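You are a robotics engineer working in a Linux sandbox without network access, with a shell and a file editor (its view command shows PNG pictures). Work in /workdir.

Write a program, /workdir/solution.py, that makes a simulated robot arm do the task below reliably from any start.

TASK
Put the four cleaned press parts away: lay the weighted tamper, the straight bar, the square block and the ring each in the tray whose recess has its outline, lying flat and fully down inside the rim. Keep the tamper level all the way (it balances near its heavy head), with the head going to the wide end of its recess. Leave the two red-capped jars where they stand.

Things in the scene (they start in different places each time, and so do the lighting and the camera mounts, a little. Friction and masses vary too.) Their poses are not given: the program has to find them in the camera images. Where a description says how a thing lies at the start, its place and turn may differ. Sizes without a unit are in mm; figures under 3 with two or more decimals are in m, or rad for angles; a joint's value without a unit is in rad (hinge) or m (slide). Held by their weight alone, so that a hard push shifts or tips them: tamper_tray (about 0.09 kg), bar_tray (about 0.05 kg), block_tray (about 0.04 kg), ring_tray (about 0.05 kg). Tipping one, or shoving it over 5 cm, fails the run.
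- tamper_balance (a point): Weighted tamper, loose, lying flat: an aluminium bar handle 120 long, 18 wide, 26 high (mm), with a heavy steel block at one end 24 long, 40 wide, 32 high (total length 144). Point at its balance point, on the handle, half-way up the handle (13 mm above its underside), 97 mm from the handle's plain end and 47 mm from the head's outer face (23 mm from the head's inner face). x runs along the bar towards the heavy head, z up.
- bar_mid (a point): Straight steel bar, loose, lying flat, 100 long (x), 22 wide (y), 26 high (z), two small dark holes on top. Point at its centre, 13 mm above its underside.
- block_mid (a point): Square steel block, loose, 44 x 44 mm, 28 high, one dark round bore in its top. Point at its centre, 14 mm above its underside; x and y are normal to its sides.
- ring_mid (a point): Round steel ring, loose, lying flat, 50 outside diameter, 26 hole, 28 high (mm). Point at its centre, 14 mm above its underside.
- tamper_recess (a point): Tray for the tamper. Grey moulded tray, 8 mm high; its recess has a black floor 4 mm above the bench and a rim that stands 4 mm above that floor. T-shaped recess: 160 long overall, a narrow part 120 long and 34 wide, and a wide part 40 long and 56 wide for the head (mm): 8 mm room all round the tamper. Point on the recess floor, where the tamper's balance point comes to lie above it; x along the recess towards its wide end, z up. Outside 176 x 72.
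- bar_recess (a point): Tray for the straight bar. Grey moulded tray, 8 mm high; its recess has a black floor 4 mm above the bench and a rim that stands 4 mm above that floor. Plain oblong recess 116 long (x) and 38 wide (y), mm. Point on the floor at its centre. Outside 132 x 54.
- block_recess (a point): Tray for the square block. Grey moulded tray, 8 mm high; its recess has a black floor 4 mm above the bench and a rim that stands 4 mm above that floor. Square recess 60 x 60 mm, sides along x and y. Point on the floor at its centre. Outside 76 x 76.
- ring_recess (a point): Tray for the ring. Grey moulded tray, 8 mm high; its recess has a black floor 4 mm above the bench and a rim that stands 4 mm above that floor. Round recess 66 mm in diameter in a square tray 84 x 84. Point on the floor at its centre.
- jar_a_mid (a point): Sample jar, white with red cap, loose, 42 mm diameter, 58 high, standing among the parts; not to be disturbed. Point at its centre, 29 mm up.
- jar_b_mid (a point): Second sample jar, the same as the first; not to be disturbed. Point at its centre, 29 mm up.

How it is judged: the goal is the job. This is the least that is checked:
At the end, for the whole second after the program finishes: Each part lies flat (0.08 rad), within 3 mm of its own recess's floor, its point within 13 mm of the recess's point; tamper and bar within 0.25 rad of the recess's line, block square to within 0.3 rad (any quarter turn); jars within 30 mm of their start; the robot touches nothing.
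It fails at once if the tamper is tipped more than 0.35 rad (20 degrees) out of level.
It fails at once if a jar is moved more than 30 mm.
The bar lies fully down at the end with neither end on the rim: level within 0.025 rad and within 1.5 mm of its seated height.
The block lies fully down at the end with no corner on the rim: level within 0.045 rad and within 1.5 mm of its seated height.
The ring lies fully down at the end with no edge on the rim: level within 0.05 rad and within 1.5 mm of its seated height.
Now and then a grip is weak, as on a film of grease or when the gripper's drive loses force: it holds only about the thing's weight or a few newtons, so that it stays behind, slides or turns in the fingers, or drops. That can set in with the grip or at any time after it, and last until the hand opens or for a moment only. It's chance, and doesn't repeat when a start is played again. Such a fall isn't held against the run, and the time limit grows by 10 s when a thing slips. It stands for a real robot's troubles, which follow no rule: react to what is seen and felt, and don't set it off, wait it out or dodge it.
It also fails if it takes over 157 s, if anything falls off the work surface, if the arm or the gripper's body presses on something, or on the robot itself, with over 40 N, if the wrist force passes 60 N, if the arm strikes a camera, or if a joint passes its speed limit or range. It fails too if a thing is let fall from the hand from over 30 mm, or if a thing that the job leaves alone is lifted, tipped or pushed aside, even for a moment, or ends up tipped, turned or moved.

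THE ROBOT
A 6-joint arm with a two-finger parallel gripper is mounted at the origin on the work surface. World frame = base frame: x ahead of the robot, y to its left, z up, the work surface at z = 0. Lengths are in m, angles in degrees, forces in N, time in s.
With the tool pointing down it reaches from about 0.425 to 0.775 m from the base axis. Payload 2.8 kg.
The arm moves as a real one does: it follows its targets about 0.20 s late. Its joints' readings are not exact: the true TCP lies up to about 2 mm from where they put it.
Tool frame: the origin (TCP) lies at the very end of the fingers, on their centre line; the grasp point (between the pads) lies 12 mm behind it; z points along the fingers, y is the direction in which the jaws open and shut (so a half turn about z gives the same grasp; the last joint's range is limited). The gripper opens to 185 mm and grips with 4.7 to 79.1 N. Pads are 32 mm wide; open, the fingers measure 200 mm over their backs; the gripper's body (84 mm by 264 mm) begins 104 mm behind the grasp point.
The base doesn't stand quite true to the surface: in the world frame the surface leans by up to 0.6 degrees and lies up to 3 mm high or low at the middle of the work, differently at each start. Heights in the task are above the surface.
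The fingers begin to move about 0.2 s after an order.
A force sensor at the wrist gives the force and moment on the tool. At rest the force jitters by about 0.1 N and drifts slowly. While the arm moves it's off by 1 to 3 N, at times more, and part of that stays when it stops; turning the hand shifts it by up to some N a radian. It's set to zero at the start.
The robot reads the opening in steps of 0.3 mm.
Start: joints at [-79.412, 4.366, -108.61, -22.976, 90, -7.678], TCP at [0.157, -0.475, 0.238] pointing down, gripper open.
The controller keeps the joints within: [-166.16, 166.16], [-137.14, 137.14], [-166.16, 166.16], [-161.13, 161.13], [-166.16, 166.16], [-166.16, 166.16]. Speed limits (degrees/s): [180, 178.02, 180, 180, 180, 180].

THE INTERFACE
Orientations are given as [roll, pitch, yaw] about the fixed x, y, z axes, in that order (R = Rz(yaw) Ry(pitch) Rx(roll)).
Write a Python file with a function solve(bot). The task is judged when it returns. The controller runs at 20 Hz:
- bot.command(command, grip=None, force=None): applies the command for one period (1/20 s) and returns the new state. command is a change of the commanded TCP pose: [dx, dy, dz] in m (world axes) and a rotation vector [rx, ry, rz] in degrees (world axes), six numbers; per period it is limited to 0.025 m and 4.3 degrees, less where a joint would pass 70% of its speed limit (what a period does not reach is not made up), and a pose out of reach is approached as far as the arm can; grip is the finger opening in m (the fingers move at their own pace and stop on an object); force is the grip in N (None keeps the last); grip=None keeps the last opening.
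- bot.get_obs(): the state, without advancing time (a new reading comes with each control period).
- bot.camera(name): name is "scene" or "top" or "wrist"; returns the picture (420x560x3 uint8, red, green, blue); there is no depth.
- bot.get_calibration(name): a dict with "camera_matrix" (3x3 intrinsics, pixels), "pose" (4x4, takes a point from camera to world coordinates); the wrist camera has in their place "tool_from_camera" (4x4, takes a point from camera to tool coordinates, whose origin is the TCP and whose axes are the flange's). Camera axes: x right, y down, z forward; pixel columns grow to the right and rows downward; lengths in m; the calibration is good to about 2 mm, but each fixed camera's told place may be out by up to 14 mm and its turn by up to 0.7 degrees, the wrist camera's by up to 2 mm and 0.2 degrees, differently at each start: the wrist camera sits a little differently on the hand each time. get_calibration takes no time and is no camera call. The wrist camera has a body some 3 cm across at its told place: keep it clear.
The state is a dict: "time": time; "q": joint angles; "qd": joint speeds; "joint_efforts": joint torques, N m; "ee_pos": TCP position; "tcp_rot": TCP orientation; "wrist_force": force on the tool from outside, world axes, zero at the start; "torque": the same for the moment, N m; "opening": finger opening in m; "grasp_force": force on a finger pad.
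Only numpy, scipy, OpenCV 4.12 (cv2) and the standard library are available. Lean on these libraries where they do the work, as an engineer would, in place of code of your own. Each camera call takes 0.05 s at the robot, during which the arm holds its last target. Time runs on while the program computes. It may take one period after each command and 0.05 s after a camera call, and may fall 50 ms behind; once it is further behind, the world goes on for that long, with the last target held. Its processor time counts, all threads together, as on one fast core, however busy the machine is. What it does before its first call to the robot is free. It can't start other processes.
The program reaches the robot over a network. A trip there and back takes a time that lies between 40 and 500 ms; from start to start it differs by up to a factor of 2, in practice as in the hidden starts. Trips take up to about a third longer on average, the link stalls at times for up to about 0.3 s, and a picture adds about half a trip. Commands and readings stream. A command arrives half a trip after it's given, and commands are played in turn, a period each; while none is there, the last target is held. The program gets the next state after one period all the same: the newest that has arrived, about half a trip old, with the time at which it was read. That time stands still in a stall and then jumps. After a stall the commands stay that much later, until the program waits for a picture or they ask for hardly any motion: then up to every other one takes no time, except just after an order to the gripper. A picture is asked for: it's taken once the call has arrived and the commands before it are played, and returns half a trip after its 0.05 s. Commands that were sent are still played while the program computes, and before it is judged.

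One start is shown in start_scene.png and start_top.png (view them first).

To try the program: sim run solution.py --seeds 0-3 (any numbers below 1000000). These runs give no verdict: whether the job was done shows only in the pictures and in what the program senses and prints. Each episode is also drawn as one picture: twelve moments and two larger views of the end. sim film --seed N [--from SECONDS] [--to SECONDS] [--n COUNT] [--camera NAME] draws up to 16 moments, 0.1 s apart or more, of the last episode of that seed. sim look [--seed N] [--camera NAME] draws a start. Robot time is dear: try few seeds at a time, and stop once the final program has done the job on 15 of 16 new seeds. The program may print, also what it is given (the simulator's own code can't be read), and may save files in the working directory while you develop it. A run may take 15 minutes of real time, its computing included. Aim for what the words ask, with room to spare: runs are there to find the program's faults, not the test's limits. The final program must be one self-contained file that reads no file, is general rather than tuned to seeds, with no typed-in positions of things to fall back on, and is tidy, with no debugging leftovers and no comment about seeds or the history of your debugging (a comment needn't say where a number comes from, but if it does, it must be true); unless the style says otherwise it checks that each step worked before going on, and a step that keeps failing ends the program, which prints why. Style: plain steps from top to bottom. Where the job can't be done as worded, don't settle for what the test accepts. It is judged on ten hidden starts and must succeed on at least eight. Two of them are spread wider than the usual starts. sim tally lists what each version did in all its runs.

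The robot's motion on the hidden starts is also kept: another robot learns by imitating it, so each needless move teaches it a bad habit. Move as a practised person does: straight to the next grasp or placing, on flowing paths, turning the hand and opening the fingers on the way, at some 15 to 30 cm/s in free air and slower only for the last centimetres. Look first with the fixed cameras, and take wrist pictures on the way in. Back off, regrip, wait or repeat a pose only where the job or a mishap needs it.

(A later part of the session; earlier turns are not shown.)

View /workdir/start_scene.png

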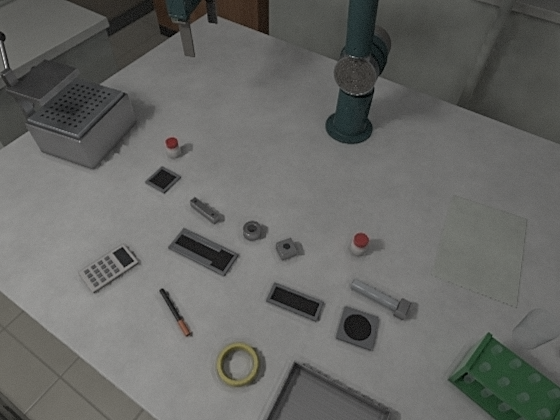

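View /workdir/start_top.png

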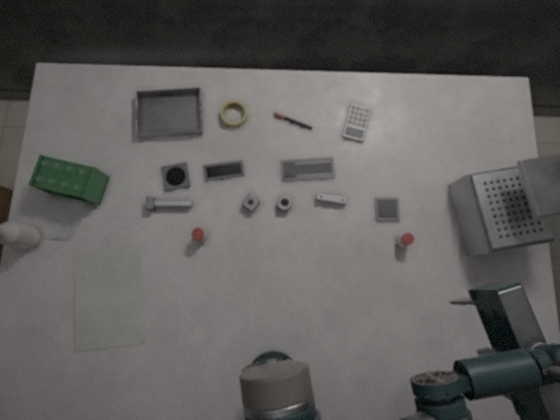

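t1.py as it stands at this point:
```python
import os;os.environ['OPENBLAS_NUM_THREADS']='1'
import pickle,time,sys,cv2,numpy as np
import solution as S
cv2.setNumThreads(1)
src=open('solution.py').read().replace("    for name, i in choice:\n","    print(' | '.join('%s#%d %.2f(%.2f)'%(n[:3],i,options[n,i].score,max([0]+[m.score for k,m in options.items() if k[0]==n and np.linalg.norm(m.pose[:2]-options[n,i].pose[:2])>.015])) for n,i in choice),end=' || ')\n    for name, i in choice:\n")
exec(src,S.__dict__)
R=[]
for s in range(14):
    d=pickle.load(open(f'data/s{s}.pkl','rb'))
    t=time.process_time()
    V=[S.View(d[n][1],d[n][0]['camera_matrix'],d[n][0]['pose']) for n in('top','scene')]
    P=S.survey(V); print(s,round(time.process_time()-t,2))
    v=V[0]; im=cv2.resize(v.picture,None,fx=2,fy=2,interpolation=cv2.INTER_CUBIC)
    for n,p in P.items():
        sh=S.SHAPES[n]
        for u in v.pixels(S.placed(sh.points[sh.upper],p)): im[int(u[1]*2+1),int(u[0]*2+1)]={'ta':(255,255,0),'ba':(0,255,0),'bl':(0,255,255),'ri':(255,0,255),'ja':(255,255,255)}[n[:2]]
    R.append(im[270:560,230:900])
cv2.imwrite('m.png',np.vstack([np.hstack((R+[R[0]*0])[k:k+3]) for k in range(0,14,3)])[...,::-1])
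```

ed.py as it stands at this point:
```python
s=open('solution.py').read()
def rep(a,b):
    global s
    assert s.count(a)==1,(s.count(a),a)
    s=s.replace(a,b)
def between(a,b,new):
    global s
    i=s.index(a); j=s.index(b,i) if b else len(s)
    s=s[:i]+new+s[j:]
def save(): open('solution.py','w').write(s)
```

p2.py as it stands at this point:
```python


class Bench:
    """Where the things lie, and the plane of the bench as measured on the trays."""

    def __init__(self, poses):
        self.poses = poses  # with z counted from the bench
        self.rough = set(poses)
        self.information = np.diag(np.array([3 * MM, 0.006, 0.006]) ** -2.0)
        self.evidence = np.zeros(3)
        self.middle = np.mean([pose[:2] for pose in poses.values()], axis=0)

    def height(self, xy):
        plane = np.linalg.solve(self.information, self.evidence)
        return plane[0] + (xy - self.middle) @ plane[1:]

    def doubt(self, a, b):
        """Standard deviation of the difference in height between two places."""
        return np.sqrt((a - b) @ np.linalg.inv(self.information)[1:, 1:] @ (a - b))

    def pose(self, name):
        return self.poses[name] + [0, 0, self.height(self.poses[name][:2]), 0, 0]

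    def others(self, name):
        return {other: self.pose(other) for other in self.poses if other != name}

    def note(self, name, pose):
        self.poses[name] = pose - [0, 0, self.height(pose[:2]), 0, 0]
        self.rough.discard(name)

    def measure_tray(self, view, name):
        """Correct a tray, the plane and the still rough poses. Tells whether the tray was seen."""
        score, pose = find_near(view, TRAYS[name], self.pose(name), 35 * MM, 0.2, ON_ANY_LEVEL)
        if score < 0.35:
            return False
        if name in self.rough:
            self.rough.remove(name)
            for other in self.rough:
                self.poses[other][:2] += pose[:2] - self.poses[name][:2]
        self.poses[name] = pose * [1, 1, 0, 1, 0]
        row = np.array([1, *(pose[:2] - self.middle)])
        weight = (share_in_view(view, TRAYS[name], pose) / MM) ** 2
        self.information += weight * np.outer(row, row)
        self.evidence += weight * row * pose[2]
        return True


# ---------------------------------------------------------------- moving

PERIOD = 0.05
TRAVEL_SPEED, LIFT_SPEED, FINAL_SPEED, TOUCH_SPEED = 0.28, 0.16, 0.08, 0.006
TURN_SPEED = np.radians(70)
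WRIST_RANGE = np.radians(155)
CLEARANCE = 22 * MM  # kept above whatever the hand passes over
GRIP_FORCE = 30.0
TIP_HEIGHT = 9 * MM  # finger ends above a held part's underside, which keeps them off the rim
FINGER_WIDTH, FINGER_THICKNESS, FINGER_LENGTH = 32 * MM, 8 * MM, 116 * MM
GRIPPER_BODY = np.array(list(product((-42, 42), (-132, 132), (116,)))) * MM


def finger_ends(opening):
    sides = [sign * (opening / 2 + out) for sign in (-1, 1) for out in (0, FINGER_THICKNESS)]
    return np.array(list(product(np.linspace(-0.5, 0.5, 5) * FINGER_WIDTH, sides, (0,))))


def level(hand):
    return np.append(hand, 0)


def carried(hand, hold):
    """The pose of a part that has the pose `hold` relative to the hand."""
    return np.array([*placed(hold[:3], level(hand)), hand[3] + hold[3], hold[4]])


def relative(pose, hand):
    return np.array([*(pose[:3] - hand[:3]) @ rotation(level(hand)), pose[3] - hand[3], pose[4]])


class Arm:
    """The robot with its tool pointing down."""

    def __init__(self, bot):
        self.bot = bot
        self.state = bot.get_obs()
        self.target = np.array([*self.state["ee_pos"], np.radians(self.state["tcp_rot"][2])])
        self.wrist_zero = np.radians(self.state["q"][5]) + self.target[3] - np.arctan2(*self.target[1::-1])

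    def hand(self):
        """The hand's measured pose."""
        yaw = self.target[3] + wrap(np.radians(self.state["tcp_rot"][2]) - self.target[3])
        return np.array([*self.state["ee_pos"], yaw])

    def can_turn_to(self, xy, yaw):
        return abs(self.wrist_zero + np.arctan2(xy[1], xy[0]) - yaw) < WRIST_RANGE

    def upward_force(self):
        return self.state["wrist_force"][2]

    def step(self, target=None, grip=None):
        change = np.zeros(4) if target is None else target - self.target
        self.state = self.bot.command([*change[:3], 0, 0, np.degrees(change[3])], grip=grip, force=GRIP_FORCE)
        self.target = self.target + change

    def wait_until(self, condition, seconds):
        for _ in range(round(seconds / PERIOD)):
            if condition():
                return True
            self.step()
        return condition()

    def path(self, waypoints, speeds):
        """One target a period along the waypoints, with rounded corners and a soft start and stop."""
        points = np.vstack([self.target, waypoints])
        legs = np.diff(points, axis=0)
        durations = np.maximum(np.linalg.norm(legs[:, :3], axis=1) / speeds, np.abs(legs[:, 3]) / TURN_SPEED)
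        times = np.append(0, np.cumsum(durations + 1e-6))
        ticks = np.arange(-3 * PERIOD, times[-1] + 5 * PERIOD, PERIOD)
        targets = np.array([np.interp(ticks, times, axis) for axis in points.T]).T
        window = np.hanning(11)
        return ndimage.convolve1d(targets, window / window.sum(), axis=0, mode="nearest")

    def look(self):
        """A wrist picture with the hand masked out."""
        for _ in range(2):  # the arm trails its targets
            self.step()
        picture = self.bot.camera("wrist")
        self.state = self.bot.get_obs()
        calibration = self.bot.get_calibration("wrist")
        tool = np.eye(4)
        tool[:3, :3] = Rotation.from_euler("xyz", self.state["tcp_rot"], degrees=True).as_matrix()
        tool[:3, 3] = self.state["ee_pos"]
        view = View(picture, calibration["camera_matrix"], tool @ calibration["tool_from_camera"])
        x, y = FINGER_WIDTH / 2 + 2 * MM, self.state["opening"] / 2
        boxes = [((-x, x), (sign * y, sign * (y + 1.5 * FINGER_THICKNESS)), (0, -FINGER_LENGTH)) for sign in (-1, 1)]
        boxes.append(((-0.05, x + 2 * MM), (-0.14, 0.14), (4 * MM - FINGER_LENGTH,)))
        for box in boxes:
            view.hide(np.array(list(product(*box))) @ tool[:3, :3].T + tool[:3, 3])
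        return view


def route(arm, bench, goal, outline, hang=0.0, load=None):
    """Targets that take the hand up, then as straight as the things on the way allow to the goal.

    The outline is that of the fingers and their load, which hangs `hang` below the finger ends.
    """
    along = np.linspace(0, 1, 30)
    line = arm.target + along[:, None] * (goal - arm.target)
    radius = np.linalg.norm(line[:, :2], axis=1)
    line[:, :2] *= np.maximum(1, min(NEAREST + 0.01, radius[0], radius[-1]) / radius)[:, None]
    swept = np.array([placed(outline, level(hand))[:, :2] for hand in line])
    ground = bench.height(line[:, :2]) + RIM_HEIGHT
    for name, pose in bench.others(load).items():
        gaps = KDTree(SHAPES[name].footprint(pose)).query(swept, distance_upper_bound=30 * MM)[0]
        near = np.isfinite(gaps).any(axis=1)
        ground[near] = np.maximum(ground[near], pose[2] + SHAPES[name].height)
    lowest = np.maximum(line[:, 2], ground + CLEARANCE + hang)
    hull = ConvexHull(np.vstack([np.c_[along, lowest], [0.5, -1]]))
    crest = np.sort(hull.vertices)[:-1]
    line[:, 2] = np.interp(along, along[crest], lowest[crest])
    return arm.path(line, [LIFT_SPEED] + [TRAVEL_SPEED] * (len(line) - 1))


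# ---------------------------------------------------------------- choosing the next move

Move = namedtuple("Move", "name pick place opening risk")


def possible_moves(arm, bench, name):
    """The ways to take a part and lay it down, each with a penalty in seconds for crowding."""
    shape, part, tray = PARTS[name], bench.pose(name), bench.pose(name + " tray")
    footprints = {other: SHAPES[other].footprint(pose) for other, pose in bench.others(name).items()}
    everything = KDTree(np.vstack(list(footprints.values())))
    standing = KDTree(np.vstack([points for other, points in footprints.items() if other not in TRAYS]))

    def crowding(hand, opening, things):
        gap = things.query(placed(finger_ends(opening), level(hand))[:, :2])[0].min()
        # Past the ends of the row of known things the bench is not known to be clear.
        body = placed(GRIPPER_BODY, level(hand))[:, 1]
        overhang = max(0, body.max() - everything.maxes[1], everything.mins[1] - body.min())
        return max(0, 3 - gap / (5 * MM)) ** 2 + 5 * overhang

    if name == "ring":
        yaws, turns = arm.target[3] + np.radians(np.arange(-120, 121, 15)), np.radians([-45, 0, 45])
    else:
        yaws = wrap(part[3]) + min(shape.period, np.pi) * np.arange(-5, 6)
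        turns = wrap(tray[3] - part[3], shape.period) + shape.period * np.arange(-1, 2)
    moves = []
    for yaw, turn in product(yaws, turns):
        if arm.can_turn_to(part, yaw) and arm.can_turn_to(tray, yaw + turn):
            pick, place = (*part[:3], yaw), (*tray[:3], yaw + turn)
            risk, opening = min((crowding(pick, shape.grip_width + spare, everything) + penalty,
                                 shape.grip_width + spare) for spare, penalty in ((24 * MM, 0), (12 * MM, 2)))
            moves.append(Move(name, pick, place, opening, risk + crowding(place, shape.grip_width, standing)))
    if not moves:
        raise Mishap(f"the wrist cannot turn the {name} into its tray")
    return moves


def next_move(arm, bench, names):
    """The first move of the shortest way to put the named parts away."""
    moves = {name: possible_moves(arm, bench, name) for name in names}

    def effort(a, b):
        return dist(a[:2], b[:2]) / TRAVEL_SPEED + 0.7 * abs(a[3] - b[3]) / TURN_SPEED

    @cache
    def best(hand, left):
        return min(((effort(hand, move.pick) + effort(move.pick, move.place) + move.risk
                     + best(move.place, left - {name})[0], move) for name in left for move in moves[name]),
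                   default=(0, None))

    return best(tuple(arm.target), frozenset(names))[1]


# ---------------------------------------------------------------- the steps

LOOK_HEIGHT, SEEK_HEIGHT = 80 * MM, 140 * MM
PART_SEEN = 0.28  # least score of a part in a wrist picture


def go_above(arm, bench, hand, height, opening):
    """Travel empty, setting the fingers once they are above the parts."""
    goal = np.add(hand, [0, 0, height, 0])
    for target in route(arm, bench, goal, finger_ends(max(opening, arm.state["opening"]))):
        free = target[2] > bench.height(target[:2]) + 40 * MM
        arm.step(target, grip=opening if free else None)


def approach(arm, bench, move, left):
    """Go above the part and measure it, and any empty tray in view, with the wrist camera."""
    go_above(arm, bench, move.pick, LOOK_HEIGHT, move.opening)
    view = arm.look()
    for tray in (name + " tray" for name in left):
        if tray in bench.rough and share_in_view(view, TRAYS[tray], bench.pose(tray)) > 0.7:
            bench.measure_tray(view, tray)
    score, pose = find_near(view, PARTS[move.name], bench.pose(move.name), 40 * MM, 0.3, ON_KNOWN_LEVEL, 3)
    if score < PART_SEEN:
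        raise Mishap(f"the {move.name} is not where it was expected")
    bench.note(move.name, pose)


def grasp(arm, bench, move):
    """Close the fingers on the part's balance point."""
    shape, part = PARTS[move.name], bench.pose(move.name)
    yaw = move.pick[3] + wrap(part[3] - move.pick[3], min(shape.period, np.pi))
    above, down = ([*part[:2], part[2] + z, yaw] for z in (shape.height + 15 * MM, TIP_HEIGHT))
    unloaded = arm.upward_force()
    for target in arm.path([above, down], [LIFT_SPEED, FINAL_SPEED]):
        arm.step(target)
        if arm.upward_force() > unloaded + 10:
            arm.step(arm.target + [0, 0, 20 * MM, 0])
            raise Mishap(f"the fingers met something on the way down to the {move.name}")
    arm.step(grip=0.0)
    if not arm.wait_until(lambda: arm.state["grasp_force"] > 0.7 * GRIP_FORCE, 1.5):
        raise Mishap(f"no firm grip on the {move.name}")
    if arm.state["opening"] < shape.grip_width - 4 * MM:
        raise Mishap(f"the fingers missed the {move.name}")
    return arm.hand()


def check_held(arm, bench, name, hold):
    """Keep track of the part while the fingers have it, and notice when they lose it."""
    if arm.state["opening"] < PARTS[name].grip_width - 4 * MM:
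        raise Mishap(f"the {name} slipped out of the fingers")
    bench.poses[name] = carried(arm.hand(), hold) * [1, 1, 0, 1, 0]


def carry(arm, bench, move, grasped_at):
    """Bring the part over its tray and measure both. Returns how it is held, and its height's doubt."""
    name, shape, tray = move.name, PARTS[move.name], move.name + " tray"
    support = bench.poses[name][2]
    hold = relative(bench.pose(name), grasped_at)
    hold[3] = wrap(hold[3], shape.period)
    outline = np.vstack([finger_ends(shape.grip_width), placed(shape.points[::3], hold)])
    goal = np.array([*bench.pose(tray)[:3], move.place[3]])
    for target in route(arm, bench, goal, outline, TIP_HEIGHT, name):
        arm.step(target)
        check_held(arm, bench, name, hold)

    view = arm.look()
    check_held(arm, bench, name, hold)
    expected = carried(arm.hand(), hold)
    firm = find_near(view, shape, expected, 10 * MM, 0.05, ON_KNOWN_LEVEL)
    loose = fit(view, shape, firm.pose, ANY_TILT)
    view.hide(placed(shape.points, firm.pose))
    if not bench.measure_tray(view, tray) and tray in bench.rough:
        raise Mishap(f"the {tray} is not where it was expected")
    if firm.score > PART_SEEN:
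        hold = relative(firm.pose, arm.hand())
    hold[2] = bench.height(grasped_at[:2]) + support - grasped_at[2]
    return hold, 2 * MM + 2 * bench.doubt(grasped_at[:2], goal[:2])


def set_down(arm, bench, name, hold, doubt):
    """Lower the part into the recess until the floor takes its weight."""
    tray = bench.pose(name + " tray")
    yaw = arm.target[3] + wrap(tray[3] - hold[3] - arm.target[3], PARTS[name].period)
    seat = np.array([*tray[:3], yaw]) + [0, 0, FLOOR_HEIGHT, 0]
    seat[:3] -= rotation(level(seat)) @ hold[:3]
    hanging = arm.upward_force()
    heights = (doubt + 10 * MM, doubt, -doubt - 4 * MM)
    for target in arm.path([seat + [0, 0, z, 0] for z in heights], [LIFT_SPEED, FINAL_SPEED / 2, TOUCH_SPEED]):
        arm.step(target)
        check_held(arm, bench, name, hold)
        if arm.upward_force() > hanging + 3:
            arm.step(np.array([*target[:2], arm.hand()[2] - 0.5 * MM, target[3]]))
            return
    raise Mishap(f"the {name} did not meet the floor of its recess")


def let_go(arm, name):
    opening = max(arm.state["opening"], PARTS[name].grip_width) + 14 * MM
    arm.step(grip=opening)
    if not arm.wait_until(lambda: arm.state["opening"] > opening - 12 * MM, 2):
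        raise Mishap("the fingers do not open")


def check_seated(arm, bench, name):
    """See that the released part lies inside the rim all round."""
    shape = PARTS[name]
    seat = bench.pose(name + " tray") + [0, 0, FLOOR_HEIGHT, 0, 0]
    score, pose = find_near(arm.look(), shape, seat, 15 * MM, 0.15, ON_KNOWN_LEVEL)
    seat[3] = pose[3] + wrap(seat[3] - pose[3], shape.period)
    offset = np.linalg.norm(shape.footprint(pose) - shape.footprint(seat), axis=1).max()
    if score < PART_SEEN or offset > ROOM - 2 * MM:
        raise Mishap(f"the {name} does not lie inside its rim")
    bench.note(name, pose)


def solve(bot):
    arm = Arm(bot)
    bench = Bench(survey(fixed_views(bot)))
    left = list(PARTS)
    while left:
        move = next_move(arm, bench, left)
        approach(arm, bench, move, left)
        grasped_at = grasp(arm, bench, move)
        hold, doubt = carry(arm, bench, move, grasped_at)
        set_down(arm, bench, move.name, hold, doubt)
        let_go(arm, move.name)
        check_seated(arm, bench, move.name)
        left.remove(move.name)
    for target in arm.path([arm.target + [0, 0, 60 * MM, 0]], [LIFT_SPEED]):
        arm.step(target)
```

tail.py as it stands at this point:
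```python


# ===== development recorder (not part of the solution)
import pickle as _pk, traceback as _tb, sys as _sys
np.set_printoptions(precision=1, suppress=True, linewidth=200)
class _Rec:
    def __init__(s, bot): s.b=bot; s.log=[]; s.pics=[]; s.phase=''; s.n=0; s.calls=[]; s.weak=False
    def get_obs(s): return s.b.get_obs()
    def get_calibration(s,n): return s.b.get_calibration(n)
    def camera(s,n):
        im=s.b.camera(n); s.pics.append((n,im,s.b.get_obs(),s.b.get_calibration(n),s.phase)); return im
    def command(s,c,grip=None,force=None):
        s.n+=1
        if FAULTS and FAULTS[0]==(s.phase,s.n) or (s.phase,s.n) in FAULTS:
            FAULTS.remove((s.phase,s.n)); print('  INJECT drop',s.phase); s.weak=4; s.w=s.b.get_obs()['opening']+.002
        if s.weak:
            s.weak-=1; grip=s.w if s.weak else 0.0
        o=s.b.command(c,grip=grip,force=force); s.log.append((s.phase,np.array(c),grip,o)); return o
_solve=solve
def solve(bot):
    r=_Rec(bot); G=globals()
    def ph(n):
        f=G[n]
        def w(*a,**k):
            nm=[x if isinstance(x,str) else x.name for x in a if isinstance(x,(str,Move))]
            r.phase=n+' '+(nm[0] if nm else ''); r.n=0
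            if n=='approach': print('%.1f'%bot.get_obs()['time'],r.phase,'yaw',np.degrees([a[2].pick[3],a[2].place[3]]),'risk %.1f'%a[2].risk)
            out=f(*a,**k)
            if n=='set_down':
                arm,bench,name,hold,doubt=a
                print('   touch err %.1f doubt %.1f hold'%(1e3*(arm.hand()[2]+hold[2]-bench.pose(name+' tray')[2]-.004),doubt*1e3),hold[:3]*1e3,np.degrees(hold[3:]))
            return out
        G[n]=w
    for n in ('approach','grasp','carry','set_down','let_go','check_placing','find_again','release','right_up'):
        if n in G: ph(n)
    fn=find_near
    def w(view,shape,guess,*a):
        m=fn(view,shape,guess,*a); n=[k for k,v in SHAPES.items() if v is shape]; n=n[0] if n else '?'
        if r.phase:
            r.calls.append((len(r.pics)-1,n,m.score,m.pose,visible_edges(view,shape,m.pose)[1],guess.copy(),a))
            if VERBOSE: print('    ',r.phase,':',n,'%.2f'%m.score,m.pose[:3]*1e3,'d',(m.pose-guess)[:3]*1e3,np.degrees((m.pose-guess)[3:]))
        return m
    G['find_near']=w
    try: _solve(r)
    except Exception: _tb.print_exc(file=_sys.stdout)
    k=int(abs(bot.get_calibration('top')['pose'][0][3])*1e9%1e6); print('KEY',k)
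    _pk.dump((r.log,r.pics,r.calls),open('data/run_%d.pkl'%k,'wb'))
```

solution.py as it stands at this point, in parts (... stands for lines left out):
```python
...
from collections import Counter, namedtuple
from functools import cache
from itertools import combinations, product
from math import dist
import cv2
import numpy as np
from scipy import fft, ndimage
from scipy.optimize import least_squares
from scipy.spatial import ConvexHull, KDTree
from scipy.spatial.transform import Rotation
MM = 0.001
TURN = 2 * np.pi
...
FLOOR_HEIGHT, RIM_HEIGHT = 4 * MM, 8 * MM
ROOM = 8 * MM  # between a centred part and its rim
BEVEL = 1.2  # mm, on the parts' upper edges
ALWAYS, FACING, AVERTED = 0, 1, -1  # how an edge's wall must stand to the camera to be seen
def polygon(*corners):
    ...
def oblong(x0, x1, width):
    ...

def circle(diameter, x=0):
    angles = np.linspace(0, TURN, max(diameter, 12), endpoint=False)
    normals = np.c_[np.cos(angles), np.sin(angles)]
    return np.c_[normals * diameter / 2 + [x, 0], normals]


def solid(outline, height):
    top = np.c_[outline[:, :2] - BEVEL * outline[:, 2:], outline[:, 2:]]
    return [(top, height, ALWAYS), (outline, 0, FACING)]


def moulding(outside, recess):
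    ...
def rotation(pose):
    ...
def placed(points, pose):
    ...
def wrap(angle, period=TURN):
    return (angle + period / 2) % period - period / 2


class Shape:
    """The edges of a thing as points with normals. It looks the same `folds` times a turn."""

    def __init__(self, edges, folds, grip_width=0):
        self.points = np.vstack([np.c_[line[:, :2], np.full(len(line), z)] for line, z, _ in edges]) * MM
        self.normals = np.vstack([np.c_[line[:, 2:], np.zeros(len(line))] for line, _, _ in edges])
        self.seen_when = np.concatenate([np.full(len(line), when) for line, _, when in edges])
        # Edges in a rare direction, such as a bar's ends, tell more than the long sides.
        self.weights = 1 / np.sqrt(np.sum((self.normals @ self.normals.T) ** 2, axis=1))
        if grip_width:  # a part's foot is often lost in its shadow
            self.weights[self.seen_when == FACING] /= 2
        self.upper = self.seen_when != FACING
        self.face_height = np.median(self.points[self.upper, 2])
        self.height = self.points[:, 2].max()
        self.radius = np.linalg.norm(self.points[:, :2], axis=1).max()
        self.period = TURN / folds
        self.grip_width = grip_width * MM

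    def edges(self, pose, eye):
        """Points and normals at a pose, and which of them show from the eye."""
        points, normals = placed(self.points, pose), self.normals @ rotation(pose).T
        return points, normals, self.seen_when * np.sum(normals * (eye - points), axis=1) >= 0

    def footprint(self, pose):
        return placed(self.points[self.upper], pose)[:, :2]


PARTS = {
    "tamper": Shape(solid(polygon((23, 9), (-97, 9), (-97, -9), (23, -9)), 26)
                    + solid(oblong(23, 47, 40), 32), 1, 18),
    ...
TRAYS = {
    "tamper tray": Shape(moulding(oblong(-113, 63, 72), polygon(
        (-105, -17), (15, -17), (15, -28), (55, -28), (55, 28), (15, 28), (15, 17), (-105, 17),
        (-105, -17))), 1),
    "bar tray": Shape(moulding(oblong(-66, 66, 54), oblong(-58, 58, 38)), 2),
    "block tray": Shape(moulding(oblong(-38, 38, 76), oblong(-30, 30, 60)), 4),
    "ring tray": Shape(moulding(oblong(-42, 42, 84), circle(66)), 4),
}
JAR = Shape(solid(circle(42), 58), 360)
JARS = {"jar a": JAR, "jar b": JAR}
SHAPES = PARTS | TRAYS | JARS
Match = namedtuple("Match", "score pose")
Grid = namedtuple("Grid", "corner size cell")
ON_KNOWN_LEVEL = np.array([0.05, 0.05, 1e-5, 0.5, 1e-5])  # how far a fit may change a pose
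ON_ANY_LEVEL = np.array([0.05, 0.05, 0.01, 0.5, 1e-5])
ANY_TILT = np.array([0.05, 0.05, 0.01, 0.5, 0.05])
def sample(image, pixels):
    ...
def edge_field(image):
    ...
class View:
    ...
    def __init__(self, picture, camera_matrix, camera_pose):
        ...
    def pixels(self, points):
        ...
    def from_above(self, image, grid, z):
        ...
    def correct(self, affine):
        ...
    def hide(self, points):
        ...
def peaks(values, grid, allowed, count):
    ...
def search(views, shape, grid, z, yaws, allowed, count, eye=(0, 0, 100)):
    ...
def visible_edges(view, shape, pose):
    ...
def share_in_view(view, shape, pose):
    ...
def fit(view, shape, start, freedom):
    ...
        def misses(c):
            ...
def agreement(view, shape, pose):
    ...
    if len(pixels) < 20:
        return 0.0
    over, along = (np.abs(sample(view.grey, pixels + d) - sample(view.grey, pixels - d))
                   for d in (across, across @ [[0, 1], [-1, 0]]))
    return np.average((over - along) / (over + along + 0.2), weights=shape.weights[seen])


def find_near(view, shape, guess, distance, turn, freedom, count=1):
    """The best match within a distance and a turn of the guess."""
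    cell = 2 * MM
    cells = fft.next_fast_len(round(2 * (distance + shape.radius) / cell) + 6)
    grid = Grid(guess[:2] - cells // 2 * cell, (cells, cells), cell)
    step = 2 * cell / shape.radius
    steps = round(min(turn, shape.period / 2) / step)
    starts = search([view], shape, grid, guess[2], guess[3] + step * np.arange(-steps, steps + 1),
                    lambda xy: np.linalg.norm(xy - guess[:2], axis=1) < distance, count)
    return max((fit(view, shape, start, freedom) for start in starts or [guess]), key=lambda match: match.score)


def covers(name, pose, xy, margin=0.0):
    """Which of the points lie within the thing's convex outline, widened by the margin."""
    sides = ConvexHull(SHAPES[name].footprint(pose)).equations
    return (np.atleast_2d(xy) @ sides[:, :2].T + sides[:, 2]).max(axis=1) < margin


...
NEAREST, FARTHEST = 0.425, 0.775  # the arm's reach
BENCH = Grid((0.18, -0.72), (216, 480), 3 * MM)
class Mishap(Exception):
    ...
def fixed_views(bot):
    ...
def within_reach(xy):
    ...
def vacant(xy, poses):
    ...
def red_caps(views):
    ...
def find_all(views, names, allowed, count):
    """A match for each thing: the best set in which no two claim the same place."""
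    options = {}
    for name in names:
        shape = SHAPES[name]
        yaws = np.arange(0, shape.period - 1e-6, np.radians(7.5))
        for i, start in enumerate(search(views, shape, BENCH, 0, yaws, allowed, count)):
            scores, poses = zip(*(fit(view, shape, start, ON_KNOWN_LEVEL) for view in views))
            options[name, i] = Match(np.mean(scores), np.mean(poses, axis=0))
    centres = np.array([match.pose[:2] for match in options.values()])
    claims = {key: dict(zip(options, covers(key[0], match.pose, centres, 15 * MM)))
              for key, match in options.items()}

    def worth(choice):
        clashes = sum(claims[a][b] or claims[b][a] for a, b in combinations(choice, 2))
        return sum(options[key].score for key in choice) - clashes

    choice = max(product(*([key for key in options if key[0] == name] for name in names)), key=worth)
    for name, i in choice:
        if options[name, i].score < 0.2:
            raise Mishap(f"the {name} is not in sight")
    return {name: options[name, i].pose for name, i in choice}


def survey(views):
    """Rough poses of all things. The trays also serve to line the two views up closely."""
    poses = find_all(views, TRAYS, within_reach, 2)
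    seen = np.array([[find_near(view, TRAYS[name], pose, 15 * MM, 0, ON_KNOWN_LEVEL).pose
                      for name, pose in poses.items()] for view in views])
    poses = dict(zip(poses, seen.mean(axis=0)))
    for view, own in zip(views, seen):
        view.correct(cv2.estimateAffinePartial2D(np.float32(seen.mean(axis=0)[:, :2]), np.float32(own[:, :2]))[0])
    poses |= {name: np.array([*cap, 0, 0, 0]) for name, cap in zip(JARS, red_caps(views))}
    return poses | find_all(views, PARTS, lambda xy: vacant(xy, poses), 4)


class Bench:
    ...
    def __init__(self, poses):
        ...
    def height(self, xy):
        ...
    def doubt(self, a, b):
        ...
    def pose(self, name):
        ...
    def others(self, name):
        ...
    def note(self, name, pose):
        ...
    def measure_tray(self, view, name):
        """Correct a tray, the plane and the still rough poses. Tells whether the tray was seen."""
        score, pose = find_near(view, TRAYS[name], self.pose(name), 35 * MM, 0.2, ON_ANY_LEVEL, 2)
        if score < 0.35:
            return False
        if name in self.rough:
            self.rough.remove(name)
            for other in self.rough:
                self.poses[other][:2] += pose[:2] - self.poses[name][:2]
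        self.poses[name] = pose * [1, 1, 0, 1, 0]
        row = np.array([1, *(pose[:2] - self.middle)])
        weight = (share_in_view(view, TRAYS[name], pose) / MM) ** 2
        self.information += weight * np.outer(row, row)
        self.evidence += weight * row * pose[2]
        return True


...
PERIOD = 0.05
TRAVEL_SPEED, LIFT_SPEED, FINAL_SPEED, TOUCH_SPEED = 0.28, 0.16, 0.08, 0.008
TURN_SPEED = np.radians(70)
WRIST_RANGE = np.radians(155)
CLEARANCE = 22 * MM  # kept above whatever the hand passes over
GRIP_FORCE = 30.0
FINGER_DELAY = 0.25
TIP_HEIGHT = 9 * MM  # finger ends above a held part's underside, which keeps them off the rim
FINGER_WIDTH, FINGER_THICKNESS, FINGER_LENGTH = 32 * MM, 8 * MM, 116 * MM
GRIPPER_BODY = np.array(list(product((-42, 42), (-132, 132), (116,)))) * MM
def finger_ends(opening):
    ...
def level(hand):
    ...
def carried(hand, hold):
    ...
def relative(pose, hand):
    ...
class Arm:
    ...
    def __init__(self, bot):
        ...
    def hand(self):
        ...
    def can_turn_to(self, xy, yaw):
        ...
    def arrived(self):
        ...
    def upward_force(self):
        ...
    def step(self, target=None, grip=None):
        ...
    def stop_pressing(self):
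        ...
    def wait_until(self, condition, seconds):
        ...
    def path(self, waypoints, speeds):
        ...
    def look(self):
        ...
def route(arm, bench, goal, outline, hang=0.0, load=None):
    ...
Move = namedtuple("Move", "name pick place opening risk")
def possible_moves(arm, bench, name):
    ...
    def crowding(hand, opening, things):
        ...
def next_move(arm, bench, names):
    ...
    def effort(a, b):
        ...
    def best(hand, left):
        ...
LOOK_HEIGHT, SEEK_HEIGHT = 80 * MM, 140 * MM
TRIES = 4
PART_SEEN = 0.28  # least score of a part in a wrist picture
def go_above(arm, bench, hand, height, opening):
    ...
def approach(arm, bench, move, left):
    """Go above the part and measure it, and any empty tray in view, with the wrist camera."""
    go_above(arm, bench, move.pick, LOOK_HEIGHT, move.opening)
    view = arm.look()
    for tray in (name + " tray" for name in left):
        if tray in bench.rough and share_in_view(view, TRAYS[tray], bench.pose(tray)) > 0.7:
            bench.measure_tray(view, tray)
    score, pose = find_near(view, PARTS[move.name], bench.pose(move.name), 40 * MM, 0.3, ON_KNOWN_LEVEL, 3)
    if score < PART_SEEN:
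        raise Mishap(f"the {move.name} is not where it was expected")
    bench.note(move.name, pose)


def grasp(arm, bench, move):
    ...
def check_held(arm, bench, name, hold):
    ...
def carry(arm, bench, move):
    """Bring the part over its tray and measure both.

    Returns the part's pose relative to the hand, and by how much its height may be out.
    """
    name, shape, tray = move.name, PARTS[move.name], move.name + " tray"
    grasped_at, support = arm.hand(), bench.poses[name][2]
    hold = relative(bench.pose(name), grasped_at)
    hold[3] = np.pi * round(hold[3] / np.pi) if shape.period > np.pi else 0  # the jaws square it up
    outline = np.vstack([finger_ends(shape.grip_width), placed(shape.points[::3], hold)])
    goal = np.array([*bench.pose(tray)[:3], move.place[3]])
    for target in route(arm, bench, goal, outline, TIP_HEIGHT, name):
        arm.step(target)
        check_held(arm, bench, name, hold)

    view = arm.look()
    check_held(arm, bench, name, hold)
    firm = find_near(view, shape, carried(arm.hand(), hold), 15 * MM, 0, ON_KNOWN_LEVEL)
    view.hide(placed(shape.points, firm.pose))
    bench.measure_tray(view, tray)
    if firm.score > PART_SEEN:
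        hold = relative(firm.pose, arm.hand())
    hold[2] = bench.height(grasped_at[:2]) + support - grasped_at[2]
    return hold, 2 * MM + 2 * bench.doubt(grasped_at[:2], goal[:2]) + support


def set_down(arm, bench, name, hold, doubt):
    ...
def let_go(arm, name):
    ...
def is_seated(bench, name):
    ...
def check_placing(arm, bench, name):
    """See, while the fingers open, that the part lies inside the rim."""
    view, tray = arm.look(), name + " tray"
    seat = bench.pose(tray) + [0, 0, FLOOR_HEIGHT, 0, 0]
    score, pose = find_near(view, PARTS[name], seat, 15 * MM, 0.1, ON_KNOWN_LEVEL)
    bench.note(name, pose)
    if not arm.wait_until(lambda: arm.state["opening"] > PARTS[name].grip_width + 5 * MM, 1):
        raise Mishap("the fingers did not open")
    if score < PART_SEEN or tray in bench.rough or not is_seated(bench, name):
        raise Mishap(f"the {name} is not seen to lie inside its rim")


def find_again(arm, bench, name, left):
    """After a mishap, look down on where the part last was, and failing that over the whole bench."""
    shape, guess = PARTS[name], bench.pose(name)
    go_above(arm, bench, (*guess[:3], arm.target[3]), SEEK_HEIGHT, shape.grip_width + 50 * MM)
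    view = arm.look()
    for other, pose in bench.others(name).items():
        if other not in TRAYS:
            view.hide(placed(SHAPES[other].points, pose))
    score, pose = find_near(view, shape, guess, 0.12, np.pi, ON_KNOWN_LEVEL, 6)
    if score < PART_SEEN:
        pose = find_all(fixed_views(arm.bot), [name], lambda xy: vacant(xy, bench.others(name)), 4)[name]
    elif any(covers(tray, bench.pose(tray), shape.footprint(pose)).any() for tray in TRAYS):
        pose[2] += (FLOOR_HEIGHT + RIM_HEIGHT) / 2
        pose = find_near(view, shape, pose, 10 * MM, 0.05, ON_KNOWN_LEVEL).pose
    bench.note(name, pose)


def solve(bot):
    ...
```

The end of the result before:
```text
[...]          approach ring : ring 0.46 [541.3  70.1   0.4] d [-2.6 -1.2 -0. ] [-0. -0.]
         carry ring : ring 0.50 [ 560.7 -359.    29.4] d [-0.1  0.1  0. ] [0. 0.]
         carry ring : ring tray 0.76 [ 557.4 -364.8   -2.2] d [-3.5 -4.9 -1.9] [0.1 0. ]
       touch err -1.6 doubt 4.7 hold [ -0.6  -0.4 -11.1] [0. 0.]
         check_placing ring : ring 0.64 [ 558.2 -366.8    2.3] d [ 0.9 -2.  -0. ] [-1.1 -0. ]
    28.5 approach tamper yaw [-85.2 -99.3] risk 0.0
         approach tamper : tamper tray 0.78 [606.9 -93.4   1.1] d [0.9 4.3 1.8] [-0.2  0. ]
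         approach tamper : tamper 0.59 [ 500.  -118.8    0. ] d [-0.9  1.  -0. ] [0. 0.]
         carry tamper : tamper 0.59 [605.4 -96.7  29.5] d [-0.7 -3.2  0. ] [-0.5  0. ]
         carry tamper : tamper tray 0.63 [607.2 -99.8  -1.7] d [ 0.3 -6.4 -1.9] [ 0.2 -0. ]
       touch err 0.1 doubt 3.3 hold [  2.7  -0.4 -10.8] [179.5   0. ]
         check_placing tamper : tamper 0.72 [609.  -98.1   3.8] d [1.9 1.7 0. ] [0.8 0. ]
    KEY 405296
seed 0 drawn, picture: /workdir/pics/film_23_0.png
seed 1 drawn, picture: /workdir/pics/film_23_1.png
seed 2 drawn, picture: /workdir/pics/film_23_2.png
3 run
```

```bash
cd /workdir; cat > zoom.py <<'E'
import pickle,sys,cv2,numpy as np
R=[]
for a in sys.argv[1:]:
    s,i=a.split(':'); i=int(i)
    log,pics,calls=pickle.load(open(f'data/r{s}.pkl','rb'))
    im=cv2.resize(cv2.convertScaleAbs(pics[i][1],alpha=1.2),None,fx=3,fy=3,interpolation=cv2.INTER_CUBIC)
    for k,nm,sc,p,px,*_ in calls:
        if k==i:
            for u in px: cv2.circle(im,(int(u[0]*3+1.5),int(u[1]*3+1.5)),1,(0,255,0) if 'tray' in nm else (255,0,0),-1)
    R.append(im[150:960,570:970])
n=min(len(R),4) if len(R)!=6 else 3
R+=[R[0]*0]*(-len(R)%n)
cv2.imwrite('m2.png',np.vstack([np.hstack(R[k:k+n]) for k in range(0,len(R),n)])[...,::-1])
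E
python3 zoom.py 0:11 0:12 0:13 1:11 1:12 1:13
cat > t3.py <<'E'
import pickle
from solution import *
np.set_printoptions(precision=1,suppress=True)
class B:
    def __init__(s,d): s.d=d
    def get_calibration(s,n): return s.d[n][0]
    def camera(s,n): return s.d[n][1]
E
sed -i "s/V=\[S.View.*/V=S.fixed_views(__import__('t3').B(d))/" t1.py; python3 t1.py | cut -d'|' -f6-
```

View /workdir/m2.png

```text
 tam#0 0.40(0.34) | bar#0 0.42(0.28) | blo#0 0.47(0.29) | rin#0 0.53(0.37) || 0 0.71
 tam#1 0.42(0.35) | bar#0 0.52(0.30) | blo#0 0.51(0.31) | rin#0 0.48(0.45) || 1 0.69
 tam#3 0.35(0.34) | bar#0 0.49(0.34) | blo#0 0.45(0.33) | rin#0 0.57(0.43) || 2 0.65
 tam#0 0.44(0.34) | bar#0 0.47(0.32) | blo#0 0.57(0.37) | rin#0 0.54(0.45) || 3 0.65
 tam#0 0.39(0.28) | bar#0 0.46(0.32) | blo#0 0.51(0.29) | rin#0 0.58(0.45) || 4 0.66
 tam#0 0.42(0.31) | bar#0 0.47(0.28) | blo#0 0.46(0.30) | rin#0 0.53(0.35) || 5 0.67
 tam#0 0.38(0.36) | bar#0 0.42(0.29) | blo#0 0.52(0.33) | rin#0 0.59(0.42) || 6 0.64
 tam#0 0.43(0.36) | bar#0 0.50(0.37) | blo#0 0.51(0.29) | rin#0 0.44(0.42) || 7 0.64
 tam#0 0.48(0.35) | bar#0 0.37(0.34) | blo#0 0.53(0.32) | rin#0 0.55(0.46) || 8 0.67
 tam#0 0.35(0.26) | bar#0 0.40(0.28) | blo#0 0.46(0.31) | rin#0 0.56(0.39) || 9 0.69
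 tam#0 0.41(0.25) | bar#0 0.41(0.26) | blo#0 0.56(0.29) | rin#1 0.47(0.47) || 10 0.68
 tam#0 0.49(0.33) | bar#0 0.35(0.32) | blo#0 0.51(0.33) | rin#0 0.58(0.48) || 11 0.67
 tam#0 0.37(0.31) | bar#0 0.50(0.32) | blo#0 0.52(0.29) | rin#0 0.47(0.43) || 12 0.68
 tam#0 0.32(0.29) | bar#0 0.43(0.26) | blo#0 0.55(0.33) | rin#1 0.49(0.47) || 13 0.66
```

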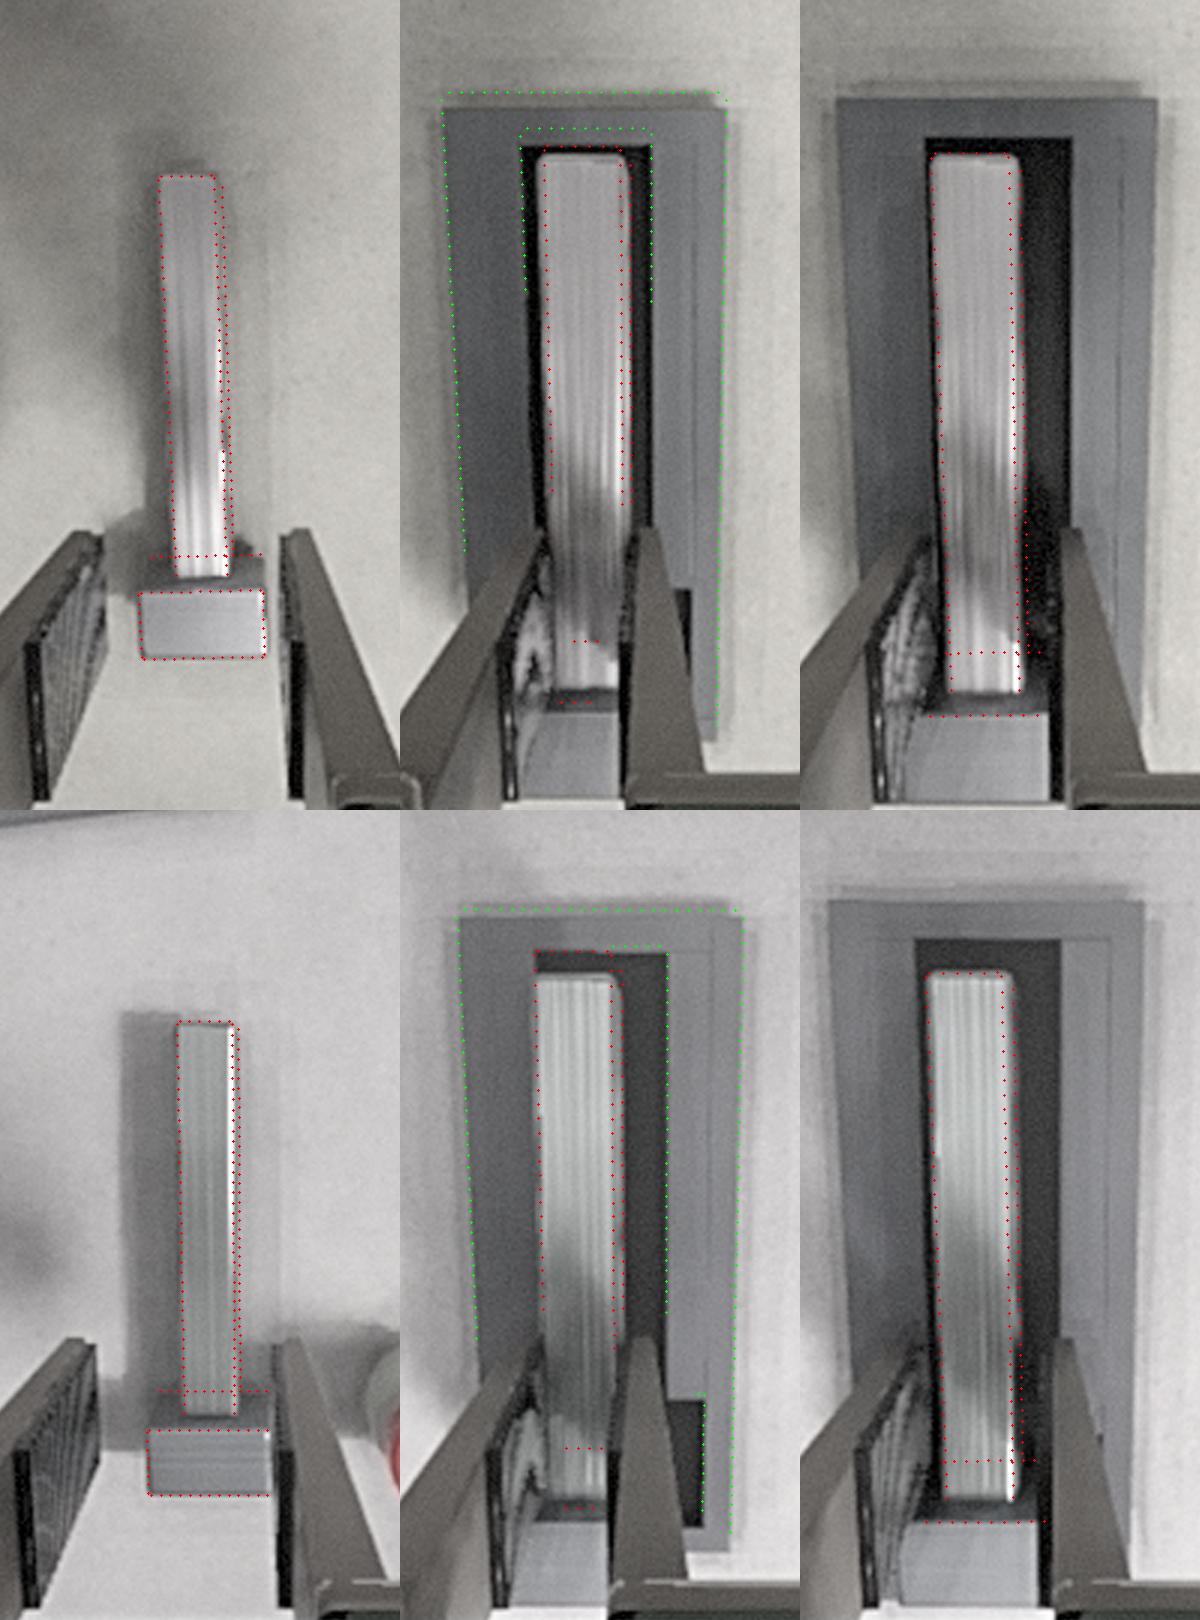

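```bash
cd /workdir; python3 - <<'E'
from ed import *
rep('''                    + solid(oblong(23, 47, 40), 32), 1, 18),''','''                    + solid(polygon((23, -9), (23, -20), (47, -20), (47, 20), (23, 20), (23, 9)), 32)
                    + solid(polygon((23, 9), (23, -9)), 32, foot=26), 1, 18),''')
rep("def solid(outline, height):","def solid(outline, height, foot=0):")
rep("(outline, 0, FACING)]\n\n\ndef moulding","(outline, foot, FACING)]\n\n\ndef moulding")
between('def find_near','def covers','''def find_near(view, shape, guess, distance, turn, freedom=ON_KNOWN_LEVEL, count=2):
    """The best match within a distance and a turn of the guess, nearer ones being preferred."""
    cell = 2 * MM
    cells = fft.next_fast_len(round(2 * (distance + shape.radius) / cell) + 6)
    grid = Grid(guess[:2] - cells // 2 * cell, (cells, cells), cell)
    step = 2 * cell / shape.radius
    steps = round(min(turn, shape.period / 2) / step)
    starts = search([view], shape, grid, guess[2], guess[3] + step * np.arange(-steps, steps + 1),
                    lambda xy: np.linalg.norm(xy - guess[:2], axis=1) < distance, count, view.eye - guess[:3])
    starts.append(guess)
    # Long sides match almost as well when slid along, so the ends get two more chances.
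    starts += [np.append(placed(np.array([slide, 0, 0]), starts[0]), starts[0][3:]) for slide in (-4 * MM, 4 * MM)]
    return max((fit(view, shape, start, freedom) for start in starts),
               key=lambda match: match.score - 0.06 * dist(match.pose[:2], guess[:2]) / distance)


''')
rep("15 * MM, 0, ON_KNOWN_LEVEL).pose","15 * MM, 0, count=1).pose")
import ed
ed.s=ed.s.replace(", ON_KNOWN_LEVEL, 3)",", count=3)").replace(", ON_KNOWN_LEVEL, 6)",", count=6)").replace("ON_ANY_LEVEL, 2)","ON_ANY_LEVEL)")
for a in("15 * MM, 0","15 * MM, 0.1","10 * MM, 0.05"): rep(a+", ON_KNOWN_LEVEL)",a+")")
save()
E
sed -i 's/def w(view,shape,guess,\*a):/def w(view,shape,guess,*a,**kw):/; s/m=fn(view,shape,guess,\*a)/m=fn(view,shape,guess,*a,**kw)/' tail.py
cat >> t3.py <<'E'
class W:
    def __init__(s,p): s.p=p
    def get_calibration(s,n): return s.p[3]
    def camera(s,n): return s.p[1]
    def get_obs(s): return s.p[2]
def load(s): return pickle.load(open(f'data/r{s}.pkl','rb'))
E
cat > t4.py <<'E'
from t3 import *
import sys,time
for s in sys.argv[1:]:
    log,pics,calls=load(s); V={}
    for k,n,sc,p,px,g,a in calls:
        if pics[k][0]!='wrist': continue
        v=V.setdefault(k,Arm(W(pics[k])).look()); t=time.time()
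        m=find_near(v,SHAPES[n],g,*a); t=time.time()-t; ex=''
        if 'carry' in pics[k][4] and n in PARTS:
            l=fit(v,SHAPES[n],m.pose,ANY_TILT); ex='loose %.2f %s %.1f'%(l.score,(l.pose-m.pose)[:3]*1e3,np.degrees(l.pose[4]))
            v.hide(placed(SHAPES[n].points,m.pose))
        if 'appr' in pics[k][4] and n in PARTS:
            ex='others '+' '.join('%.2f'%find_near(v,SHAPES[o],g+[0,0,0,np.pi*(o==n),0],.06,.3 if o==n else 3.2).score for o in PARTS if o!=n or o=='tamper')
        print(s,k,pics[k][4][:5],n,'%.2f>%.2f'%(sc,m.score),(p-g)[:3]*1e3,(m.pose-g)[:3]*1e3,'%.3f'%t,ex)
E
python3 t4.py 0 1 2
```

```text
0 2 appro bar 0.64>0.64 [ 5.4  2.3 -0. ] [ 5.4  2.3 -0. ] 0.034 others 0.41 0.20 0.12
0 3 carry bar 0.72>0.72 [ 0.2 -0.2  0. ] [ 0.2 -0.2  0. ] 0.019 loose 0.70 [-0.6 -1.3 11.7] 1.1
0 3 carry bar tray 0.72>0.72 [4.8 3.2 2.1] [4.8 3.2 2.1] 0.026 
0 4 check bar 0.75>0.75 [ 1.  -1.1  0. ] [ 1.1 -1.   0. ] 0.023 
0 5 appro tamper tray 0.76>0.76 [-3.1  1.1  5.1] [-3.1  1.   5.1] 0.041 
0 5 appro block 0.66>0.66 [ 1.1 -2.7 -0. ] [ 1.1 -2.7 -0. ] 0.025 others 0.30 0.19 0.25
0 6 carry block 0.67>0.67 [-0.  -0.3 -0. ] [-0.  -0.3 -0. ] 0.020 loose 0.69 [ 0.2  0.3 -0.5] 0.6
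0 6 carry block tray 0.73>0.74 [ 0.2 -3.  -0.5] [ 0.5 -2.9 -1. ] 0.024 
0 7 check block 0.68>0.68 [ 0.2 -1.   0. ] [ 0.2 -1.   0. ] 0.022 
0 8 appro ring tray 0.71>0.71 [0.4 2.1 1.5] [0.4 2.1 1.5] 0.028 
0 8 appro ring 0.41>0.43 [ 0.3 -2.9  0. ] [ 0.4 -2.7 -0. ] 0.030 others 0.22 0.16 0.24
0 9 carry ring 0.52>0.55 [-0.6 -0.6 -0. ] [-0.5 -0.6 -0. ] 0.023 loose 0.59 [0.3 0.4 1. ] 2.7
0 9 carry ring tray 0.72>0.73 [ 0.3 -1.  -1.6] [ 0.3 -0.9 -1.5] 0.025 
0 10 check ring 0.63>0.63 [ 1.1 -1.1 -0. ] [ 1.1 -1.1 -0. ] 0.023 
0 11 appro tamper 0.50>0.55 [ 0.7 -5.4  0. ] [ 1.2 -4.8  0. ] 0.037 others 0.26 0.24 0.08 0.16
0 12 carry tamper 0.69>0.72 [-0.8 -3.3  0. ] [-0.3 -2.   0. ] 0.024 loose 0.74 [-0.4 -2.9  2.4] 8.8
0 12 carry tamper tray 0.65>0.71 [ 0.9 -5.3 -2.2] [ 1.7 -1.4 -2.1] 0.032 
0 13 check tamper 0.65>0.71 [1.6 1.1 0. ] [ 1.6  0.7 -0. ] 0.025 
1 2 appro bar 0.57>0.57 [  1.4 -15.    0. ] [  1.4 -15.    0. ] 0.031 others 0.31 0.13 0.15
1 3 carry bar 0.63>0.65 [1.1 0.3 0. ] [0.9 0.4 0. ] 0.019 loose 0.64 [-0.9 -0.5  8. ] 1.8
1 3 carry bar tray 0.75>0.76 [  2.3 -10.5   0.5] [  2.3 -10.5   0.6] 0.026 
1 4 check bar 0.66>0.66 [ 0.8 -0.4  0. ] [ 0.8 -0.4  0. ] 0.022 
1 5 appro ring tray 0.72>0.71 [-1.6  1.9  3.1] [-1.5  1.9  3. ] 0.028 
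1 5 appro block 0.57>0.58 [-0.5 -0.9 -0. ] [-0.1 -0.6 -0. ] 0.027 others 0.09 0.17 0.23
1 6 carry block 0.61>0.65 [ 1.6 -0.7 -0. ] [ 1.5 -0.9 -0. ] 0.020 loose 0.66 [ 0.1  0.5 -0.1] 1.1
1 6 carry block tray 0.77>0.76 [ 3.1 -3.8 -2.8] [ 3.  -3.9 -2.8] 0.023 
1 7 check block 0.66>0.66 [ 0.3 -2.  -0. ] [ 0.3 -1.6 -0. ] 0.021 
1 8 appro ring 0.45>0.46 [-2.5 -2.6  0. ] [-2.2 -2.6  0. ] 0.031 others 0.08 0.13 0.21
1 9 carry ring 0.57>0.57 [1.5 0.4 0. ] [1.5 0.4 0. ] 0.022 loose 0.61 [ 0.1 -0.   1.9] 1.9
1 9 carry ring tray 0.72>0.73 [ 1.7 -0.8 -1.4] [ 1.6 -0.9 -1.6] 0.024 
1 10 check ring 0.61>0.61 [ 1.2 -1.6 -0. ] [ 1.1 -1.6 -0. ] 0.025 
1 11 appro tamper 0.61>0.63 [-0.5  4.   0. ] [-0.5  3.8  0. ] 0.036 others 0.28 0.32 0.20 0.13
1 12 carry tamper 0.65>0.73 [ 2.5 -4.2  0. ] [ 1.7 -0.2 -0. ] 0.022 loose 0.72 [ 0.1 -0.1 -1.6] -0.0
1 12 carry tamper tray 0.64>0.75 [-1.  -3.3 -0.9] [-1.3 -1.8 -0.9] 0.034 
1 13 check tamper 0.65>0.70 [0.2 3.7 0. ] [0.6 3.2 0. ] 0.026 
2 2 appro block 0.62>0.62 [ -8.9 -12.7   0. ] [ -8.9 -12.7   0. ] 0.026 others 0.13 0.12 0.24
2 3 carry block 0.70>0.67 [ 0.2 -0.7 -0. ] [ 0.2 -0.6 -0. ] 0.016 loose 0.77 [ 0.9  2.  -6.1] 0.4
2 3 carry block tray 0.73>0.73 [-5.2 -6.1  1.8] [-5.3 -6.1  2.1] 0.024 
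2 4 check block 0.74>0.74 [ 1.3  1.  -0. ] [ 1.3  1.  -0. ] 0.017 
2 5 appro bar 0.54>0.54 [-2.1 -0.9  0. ] [-2.1 -0.9  0. ] 0.030 others 0.31 0.10 0.18
2 6 carry bar 0.63>0.67 [-1.  -0.8  0. ] [-0.7 -0.8  0. ] 0.020 loose 0.62 [-1.3 -0.9 11.1] 1.3
2 6 carry bar tray 0.78>0.78 [ 0.2 -1.5 -1.2] [ 0.2 -1.5 -1.2] 0.024 
2 7 check bar 0.78>0.78 [ 1.5 -0.4 -0. ] [ 1.5 -0.4 -0. ] 0.024 
2 8 appro ring 0.46>0.52 [-2.6 -1.2 -0. ] [-1.6 -1.4 -0. ] 0.026 others 0.14 0.14 0.18
2 9 carry ring 0.50>0.56 [-0.1  0.1  0. ] [-0.2  0.4  0. ] 0.022 loose 0.55 [0.1 0.  0.8] 1.5
2 9 carry ring tray 0.76>0.76 [-3.5 -4.9 -1.9] [-3.5 -4.9 -1.9] 0.025 
2 10 check ring 0.64>0.67 [ 0.9 -2.  -0. ] [ 1.1 -2.   0. ] 0.026 
2 11 appro tamper tray 0.78>0.78 [0.9 4.3 1.8] [1.  4.4 1.9] 0.037 
2 11 appro tamper 0.59>0.61 [-0.9  1.  -0. ] [-0.6  0.8 -0. ] 0.038 others 0.31 0.34 0.16 0.17
2 12 carry tamper 0.59>0.72 [-0.7 -3.2  0. ] [-0.3 -1.5  0. ] 0.024 loose 0.76 [-0.3 -3.   2.9] 8.5
2 12 carry tamper tray 0.63>0.79 [ 0.3 -6.4 -1.9] [ 1.1 -1.1 -1.8] 0.034 
2 13 check tamper 0.72>0.75 [1.9 1.7 0. ] [2.1 1.1 0. ] 0.026
```

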